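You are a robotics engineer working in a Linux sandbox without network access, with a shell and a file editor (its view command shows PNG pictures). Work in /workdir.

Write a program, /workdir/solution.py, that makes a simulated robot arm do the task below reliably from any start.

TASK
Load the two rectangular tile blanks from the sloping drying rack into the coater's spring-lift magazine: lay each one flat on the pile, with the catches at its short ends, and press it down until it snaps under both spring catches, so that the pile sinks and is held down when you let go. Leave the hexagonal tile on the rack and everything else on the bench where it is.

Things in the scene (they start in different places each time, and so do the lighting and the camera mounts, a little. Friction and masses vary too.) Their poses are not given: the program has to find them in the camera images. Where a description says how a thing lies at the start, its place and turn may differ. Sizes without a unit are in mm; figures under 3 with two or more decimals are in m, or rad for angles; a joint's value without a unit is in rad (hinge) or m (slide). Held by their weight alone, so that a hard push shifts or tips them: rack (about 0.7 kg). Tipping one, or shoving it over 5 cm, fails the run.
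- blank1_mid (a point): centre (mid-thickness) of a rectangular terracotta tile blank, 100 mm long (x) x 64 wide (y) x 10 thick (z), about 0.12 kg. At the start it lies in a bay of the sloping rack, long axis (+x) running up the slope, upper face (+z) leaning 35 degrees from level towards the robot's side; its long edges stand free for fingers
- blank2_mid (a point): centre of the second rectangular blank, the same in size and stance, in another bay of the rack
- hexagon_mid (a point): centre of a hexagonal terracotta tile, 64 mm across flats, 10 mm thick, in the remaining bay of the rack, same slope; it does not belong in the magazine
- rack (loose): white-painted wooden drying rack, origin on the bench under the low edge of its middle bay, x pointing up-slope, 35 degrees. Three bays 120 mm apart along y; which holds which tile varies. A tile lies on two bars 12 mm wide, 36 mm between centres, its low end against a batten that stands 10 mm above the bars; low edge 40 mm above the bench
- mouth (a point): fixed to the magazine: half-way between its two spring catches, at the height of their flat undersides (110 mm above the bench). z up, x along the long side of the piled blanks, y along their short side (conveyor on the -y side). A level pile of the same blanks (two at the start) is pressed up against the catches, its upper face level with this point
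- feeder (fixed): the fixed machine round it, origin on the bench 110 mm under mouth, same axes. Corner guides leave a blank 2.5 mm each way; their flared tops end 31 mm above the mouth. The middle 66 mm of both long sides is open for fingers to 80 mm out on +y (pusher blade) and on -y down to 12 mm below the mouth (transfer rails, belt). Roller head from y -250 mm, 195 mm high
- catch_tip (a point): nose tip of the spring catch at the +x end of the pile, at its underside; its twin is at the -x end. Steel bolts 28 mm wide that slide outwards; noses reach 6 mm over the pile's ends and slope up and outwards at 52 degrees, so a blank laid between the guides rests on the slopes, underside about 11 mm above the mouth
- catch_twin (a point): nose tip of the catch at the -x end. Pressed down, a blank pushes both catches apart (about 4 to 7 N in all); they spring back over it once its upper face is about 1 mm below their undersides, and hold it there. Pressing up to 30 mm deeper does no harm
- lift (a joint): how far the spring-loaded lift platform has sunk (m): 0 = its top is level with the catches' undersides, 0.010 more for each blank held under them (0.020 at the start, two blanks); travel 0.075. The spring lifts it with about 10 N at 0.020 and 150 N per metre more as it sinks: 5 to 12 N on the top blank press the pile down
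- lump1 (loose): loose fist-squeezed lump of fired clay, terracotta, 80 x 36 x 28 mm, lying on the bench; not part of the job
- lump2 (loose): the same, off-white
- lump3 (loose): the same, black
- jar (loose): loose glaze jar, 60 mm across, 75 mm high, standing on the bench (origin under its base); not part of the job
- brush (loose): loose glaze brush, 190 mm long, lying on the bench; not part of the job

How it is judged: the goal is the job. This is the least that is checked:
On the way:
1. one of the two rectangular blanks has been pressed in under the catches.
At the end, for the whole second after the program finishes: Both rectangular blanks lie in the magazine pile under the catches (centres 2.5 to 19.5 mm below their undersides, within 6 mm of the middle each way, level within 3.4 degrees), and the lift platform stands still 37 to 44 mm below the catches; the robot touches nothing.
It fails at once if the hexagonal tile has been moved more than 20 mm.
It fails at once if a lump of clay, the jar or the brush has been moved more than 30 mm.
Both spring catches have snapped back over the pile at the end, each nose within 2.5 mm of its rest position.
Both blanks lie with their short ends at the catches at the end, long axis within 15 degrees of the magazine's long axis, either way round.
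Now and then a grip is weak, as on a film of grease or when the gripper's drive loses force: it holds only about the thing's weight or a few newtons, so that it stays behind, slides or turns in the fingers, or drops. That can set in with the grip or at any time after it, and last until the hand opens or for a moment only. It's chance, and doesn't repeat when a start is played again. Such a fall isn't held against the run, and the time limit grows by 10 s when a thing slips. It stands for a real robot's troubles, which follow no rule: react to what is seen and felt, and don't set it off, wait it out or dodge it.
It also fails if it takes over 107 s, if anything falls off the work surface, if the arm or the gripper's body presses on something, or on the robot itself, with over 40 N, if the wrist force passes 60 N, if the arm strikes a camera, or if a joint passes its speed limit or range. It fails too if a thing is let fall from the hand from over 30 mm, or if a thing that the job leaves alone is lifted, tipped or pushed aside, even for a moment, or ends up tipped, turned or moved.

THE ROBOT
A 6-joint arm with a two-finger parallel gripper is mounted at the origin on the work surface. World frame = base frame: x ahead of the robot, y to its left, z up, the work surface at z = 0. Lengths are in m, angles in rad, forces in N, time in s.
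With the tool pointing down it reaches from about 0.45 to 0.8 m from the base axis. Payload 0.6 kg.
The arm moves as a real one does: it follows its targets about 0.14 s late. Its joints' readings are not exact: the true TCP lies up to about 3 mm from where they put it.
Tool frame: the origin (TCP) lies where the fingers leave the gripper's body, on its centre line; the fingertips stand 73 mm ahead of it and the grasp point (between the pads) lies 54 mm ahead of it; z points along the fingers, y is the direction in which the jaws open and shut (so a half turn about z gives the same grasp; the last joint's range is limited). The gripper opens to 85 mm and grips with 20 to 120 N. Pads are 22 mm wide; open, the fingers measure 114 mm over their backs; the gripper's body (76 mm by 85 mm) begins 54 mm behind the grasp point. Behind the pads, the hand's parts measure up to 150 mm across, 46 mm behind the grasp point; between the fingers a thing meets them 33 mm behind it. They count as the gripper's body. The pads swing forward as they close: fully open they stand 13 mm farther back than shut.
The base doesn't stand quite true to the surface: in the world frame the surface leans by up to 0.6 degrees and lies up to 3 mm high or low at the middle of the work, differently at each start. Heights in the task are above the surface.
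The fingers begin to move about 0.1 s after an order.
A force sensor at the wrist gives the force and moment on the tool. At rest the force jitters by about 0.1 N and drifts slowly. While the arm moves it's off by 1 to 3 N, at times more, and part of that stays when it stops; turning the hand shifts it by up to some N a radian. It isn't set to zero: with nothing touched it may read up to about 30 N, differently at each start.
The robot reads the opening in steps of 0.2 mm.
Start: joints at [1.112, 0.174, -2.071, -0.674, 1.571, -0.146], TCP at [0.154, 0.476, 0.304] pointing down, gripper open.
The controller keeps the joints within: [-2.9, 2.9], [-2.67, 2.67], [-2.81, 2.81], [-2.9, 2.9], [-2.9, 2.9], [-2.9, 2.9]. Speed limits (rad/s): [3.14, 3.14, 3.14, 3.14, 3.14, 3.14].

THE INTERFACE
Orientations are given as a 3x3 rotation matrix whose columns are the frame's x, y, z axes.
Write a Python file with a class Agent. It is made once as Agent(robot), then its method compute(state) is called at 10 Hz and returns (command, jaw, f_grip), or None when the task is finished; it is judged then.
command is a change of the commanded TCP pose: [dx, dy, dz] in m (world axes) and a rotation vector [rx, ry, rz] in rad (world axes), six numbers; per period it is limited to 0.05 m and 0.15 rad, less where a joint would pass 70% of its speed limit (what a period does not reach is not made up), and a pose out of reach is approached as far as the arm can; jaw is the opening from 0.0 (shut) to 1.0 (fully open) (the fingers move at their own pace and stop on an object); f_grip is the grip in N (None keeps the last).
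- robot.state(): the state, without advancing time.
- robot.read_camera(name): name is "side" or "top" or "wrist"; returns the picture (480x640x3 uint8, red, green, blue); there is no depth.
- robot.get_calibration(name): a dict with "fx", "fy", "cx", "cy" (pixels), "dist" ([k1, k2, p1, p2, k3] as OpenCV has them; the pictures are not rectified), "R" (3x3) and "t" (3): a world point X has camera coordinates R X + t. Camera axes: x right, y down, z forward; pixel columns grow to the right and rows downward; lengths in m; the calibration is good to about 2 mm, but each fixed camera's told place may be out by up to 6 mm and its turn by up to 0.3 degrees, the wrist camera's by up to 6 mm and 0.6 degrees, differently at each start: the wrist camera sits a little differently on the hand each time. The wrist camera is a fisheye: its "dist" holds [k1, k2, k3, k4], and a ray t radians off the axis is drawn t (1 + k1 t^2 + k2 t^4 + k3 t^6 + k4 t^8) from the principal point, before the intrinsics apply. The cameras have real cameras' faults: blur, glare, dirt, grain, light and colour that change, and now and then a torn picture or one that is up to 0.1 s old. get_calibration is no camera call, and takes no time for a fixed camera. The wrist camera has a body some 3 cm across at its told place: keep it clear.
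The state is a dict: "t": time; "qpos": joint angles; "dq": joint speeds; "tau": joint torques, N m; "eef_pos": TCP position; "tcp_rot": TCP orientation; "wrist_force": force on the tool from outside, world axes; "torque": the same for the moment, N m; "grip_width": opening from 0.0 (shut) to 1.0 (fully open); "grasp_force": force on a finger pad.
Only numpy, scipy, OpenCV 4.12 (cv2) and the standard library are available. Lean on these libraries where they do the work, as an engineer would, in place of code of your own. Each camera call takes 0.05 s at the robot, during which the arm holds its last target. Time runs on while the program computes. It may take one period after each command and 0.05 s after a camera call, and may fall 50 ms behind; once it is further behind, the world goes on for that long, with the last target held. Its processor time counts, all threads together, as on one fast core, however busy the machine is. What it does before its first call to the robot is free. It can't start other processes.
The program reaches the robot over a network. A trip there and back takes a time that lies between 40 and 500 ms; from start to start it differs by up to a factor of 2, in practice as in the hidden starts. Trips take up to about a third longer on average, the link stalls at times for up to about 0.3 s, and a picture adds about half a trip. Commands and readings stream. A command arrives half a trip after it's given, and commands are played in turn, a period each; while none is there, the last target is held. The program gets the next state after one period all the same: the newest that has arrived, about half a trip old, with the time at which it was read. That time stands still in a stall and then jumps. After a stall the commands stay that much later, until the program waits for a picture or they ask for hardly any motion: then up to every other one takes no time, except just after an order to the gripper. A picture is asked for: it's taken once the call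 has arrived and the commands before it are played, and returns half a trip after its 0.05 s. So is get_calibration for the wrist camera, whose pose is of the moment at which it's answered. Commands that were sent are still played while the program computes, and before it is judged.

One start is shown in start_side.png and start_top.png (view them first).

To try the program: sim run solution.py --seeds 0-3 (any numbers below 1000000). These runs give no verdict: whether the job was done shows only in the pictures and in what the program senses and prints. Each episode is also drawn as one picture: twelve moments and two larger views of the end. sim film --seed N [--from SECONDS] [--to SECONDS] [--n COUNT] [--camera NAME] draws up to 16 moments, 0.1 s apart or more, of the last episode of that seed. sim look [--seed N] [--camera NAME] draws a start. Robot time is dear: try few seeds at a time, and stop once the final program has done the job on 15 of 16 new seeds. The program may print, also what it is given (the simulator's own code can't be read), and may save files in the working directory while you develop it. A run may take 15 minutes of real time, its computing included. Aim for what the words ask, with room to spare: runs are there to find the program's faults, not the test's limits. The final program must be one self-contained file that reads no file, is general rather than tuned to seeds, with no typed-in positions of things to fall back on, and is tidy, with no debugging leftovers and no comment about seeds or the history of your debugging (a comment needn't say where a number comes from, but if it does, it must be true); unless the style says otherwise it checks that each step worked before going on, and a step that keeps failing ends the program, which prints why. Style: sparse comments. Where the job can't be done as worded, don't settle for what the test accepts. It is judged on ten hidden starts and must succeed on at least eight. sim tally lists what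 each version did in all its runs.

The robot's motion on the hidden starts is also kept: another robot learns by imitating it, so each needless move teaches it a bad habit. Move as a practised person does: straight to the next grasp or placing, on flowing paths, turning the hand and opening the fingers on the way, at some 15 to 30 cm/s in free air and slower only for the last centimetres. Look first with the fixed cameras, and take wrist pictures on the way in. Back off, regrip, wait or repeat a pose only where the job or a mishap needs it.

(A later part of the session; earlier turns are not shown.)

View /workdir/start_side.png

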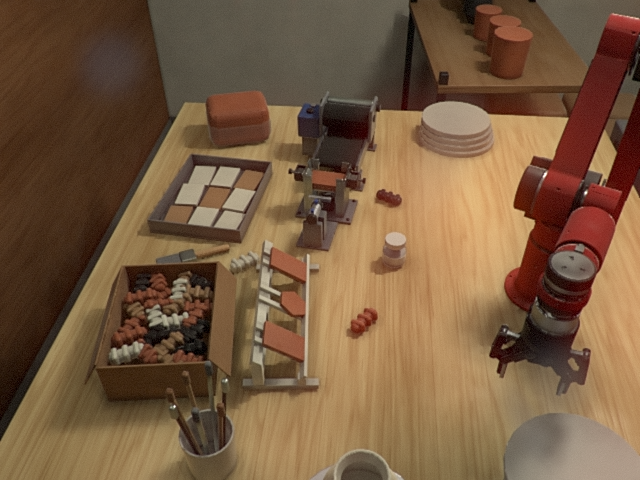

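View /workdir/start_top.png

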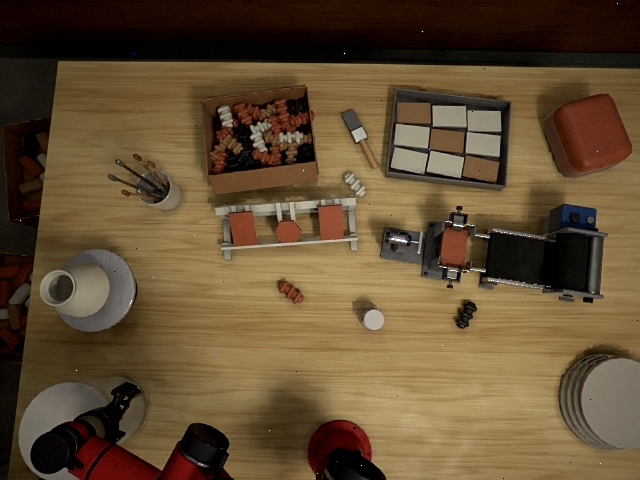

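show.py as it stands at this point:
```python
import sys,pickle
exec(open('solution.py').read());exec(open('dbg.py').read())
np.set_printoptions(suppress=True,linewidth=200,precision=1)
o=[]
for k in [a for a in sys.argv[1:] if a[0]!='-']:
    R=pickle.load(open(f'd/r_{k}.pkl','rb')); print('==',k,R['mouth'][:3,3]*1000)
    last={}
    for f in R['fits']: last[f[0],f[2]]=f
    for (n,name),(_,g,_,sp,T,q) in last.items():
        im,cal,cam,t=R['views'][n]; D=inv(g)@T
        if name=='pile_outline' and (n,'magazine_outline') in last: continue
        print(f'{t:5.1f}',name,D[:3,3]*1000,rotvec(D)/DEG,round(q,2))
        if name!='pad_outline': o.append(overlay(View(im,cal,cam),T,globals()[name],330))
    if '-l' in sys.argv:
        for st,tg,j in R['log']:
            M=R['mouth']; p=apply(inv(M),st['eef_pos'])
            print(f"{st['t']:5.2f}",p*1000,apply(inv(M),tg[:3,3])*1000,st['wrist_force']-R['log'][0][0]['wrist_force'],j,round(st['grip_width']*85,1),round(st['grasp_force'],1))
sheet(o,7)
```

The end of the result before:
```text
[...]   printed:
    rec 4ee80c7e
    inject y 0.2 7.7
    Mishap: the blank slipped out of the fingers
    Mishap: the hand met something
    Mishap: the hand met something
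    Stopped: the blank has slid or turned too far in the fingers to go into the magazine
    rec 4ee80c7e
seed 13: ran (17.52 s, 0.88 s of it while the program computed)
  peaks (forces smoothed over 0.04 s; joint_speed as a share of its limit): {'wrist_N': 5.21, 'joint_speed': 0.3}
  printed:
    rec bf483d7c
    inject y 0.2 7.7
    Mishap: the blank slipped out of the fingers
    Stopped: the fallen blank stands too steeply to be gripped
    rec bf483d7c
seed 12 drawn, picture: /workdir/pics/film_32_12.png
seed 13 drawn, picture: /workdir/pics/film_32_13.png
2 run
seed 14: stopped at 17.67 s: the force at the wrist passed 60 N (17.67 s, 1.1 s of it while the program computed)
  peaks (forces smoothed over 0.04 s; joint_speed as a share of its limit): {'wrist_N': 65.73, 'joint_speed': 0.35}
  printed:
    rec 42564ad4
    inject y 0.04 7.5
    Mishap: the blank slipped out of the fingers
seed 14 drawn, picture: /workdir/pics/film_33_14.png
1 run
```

```bash
cd /workdir; python3 show.py 6b7da17b 4ee80c7e bf483d7c 42564ad4; cat > t9.py <<'E'
import sys,pickle,cv2,numpy as np
o=[]
for k in sys.argv[1:]:
    V=pickle.load(open(f'd/r_{k}.pkl','rb'))['views']; i=[j for j,v in enumerate(V) if len(v[1]['dist'])==5][2]
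    o.append(np.hstack([cv2.resize(V[i][0][150:330,280:520],(640,480)),cv2.resize(V[i+1][0][130:340,200:480],(640,480)),V[i+2][0]]))
cv2.imwrite('pics/z.png',np.vstack(o)[...,::-1])
E
python3 t9.py 6b7da17b 4ee80c7e bf483d7c 42564ad4
```

View /workdir/pics/z.png

View /workdir/pics/w.png

View /workdir/pics/film_33_14.png

View /workdir/pics/film_32_12.png

```text
== 6b7da17b [ 497.2 -352.6  110.8]
  0.0 pad_outline [-3.1 -3.3  2.6] [ 0.  -0.  -0.2] 0.91
  3.5 blank_outline [-0.8 -3.4  3.1] [ 0.1 -0.6 -0.9] 0.97
 14.7 blank_outline [ 1.4 -5.9  0.9] [ 0.1 -0.   1.9] 1.0
 20.1 held_outline [-1.1  0.1 -0.1] [0.2 0.3 0. ] 0.92
 20.1 magazine_outline [-0.1 -0.  -0. ] [-0.1 -0.1  0. ] 0.96
 23.3 pile_outline [-0.  -0.2 -1.7] [-0.   1.2 -0.2] 0.97
 26.3 blank_outline [-2.5 -3.   3.9] [ 0.1 -0.5 -0.8] 1.0
 30.5 held_outline [ 0.8  0.1 -0.3] [-0.   0.2 -0.2] 0.91
 33.4 pile_outline [ -0.   -2.2 -19.5] [-0.   1.4  0.1] 0.95
 33.4 blank_outline [  8.5  -9.7 -20.4] [-10.1 -14.8   0.6] 0.76
 38.9 pile_outline [ -0.   -0.4 -10.3] [-0.   7.6 -0.5] 0.55
 38.9 blank_outline [ 11.4  -6.1 -20.1] [-39.8 -13.7  -3. ] 0.64
== 4ee80c7e [ 597.4 -235.6  113.1]
  0.0 pad_outline [ 2.6  0.  -3.8] [ 0.  -0.   0.1] 0.91
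  3.4 blank_outline [-2.2 -4.5 -1.5] [-0.1 -0.6 -0.7] 1.0
 15.6 blank_outline [-5.3 -4.3 -7.3] [-0.1 -0.2  0.5] 1.0
 20.4 blank_outline [0.2 1.  0.5] [-0.1  0.   0.2] 1.0
 24.8 blank_outline [-0.5  0.9 -0.2] [-0.1 -0.   0.1] 1.0
 30.2 held_outline [-7.8  0.  -0.5] [-0.5 -0.8 -0.3] 1.0
 30.2 magazine_outline [ 0. -0. -0.] [ 0.4 -0.4 -0. ] 0.84
== bf483d7c [ 480. -196.  110.]
  0.0 pad_outline [ 0.2  3.6 -2.6] [-0.  -0.   0.3] 0.91
  3.8 blank_outline [-6.6 -5.9  6.5] [-0.2 -0.5 -1.5] 0.97
 15.4 blank_outline [-18.4 -23.5 -19.7] [-16.4  -1.  -24.9] 0.46
== 42564ad4 [ 548. -180.  110.]
  0.0 pad_outline [-2.2  1.9 -1.2] [ 0. -0. -0.] 0.91
  3.6 blank_outline [-0.4 -2.5 -0.4] [-0.1 -0.4 -1.7] 1.0
  8.2 held_outline [-4.4  0.2  2. ] [ 0.  10.5 -0. ] 0.05
  8.2 magazine_outline [-0.5  0.   0.1] [-0.  -0.1 -0.1] 0.8
  8.2 held_outline [-5.8 -0.2 -6.3] [ -0.  -13.2   0. ] 0.07
  8.2 magazine_outline [-0.7  0.   0.3] [ 0.1 -0.2 -0.2] 0.81
 16.2 blank_outline [-5.9 -1.8 -8.5] [ 0.2 -0.3  0.1] 1.0
```

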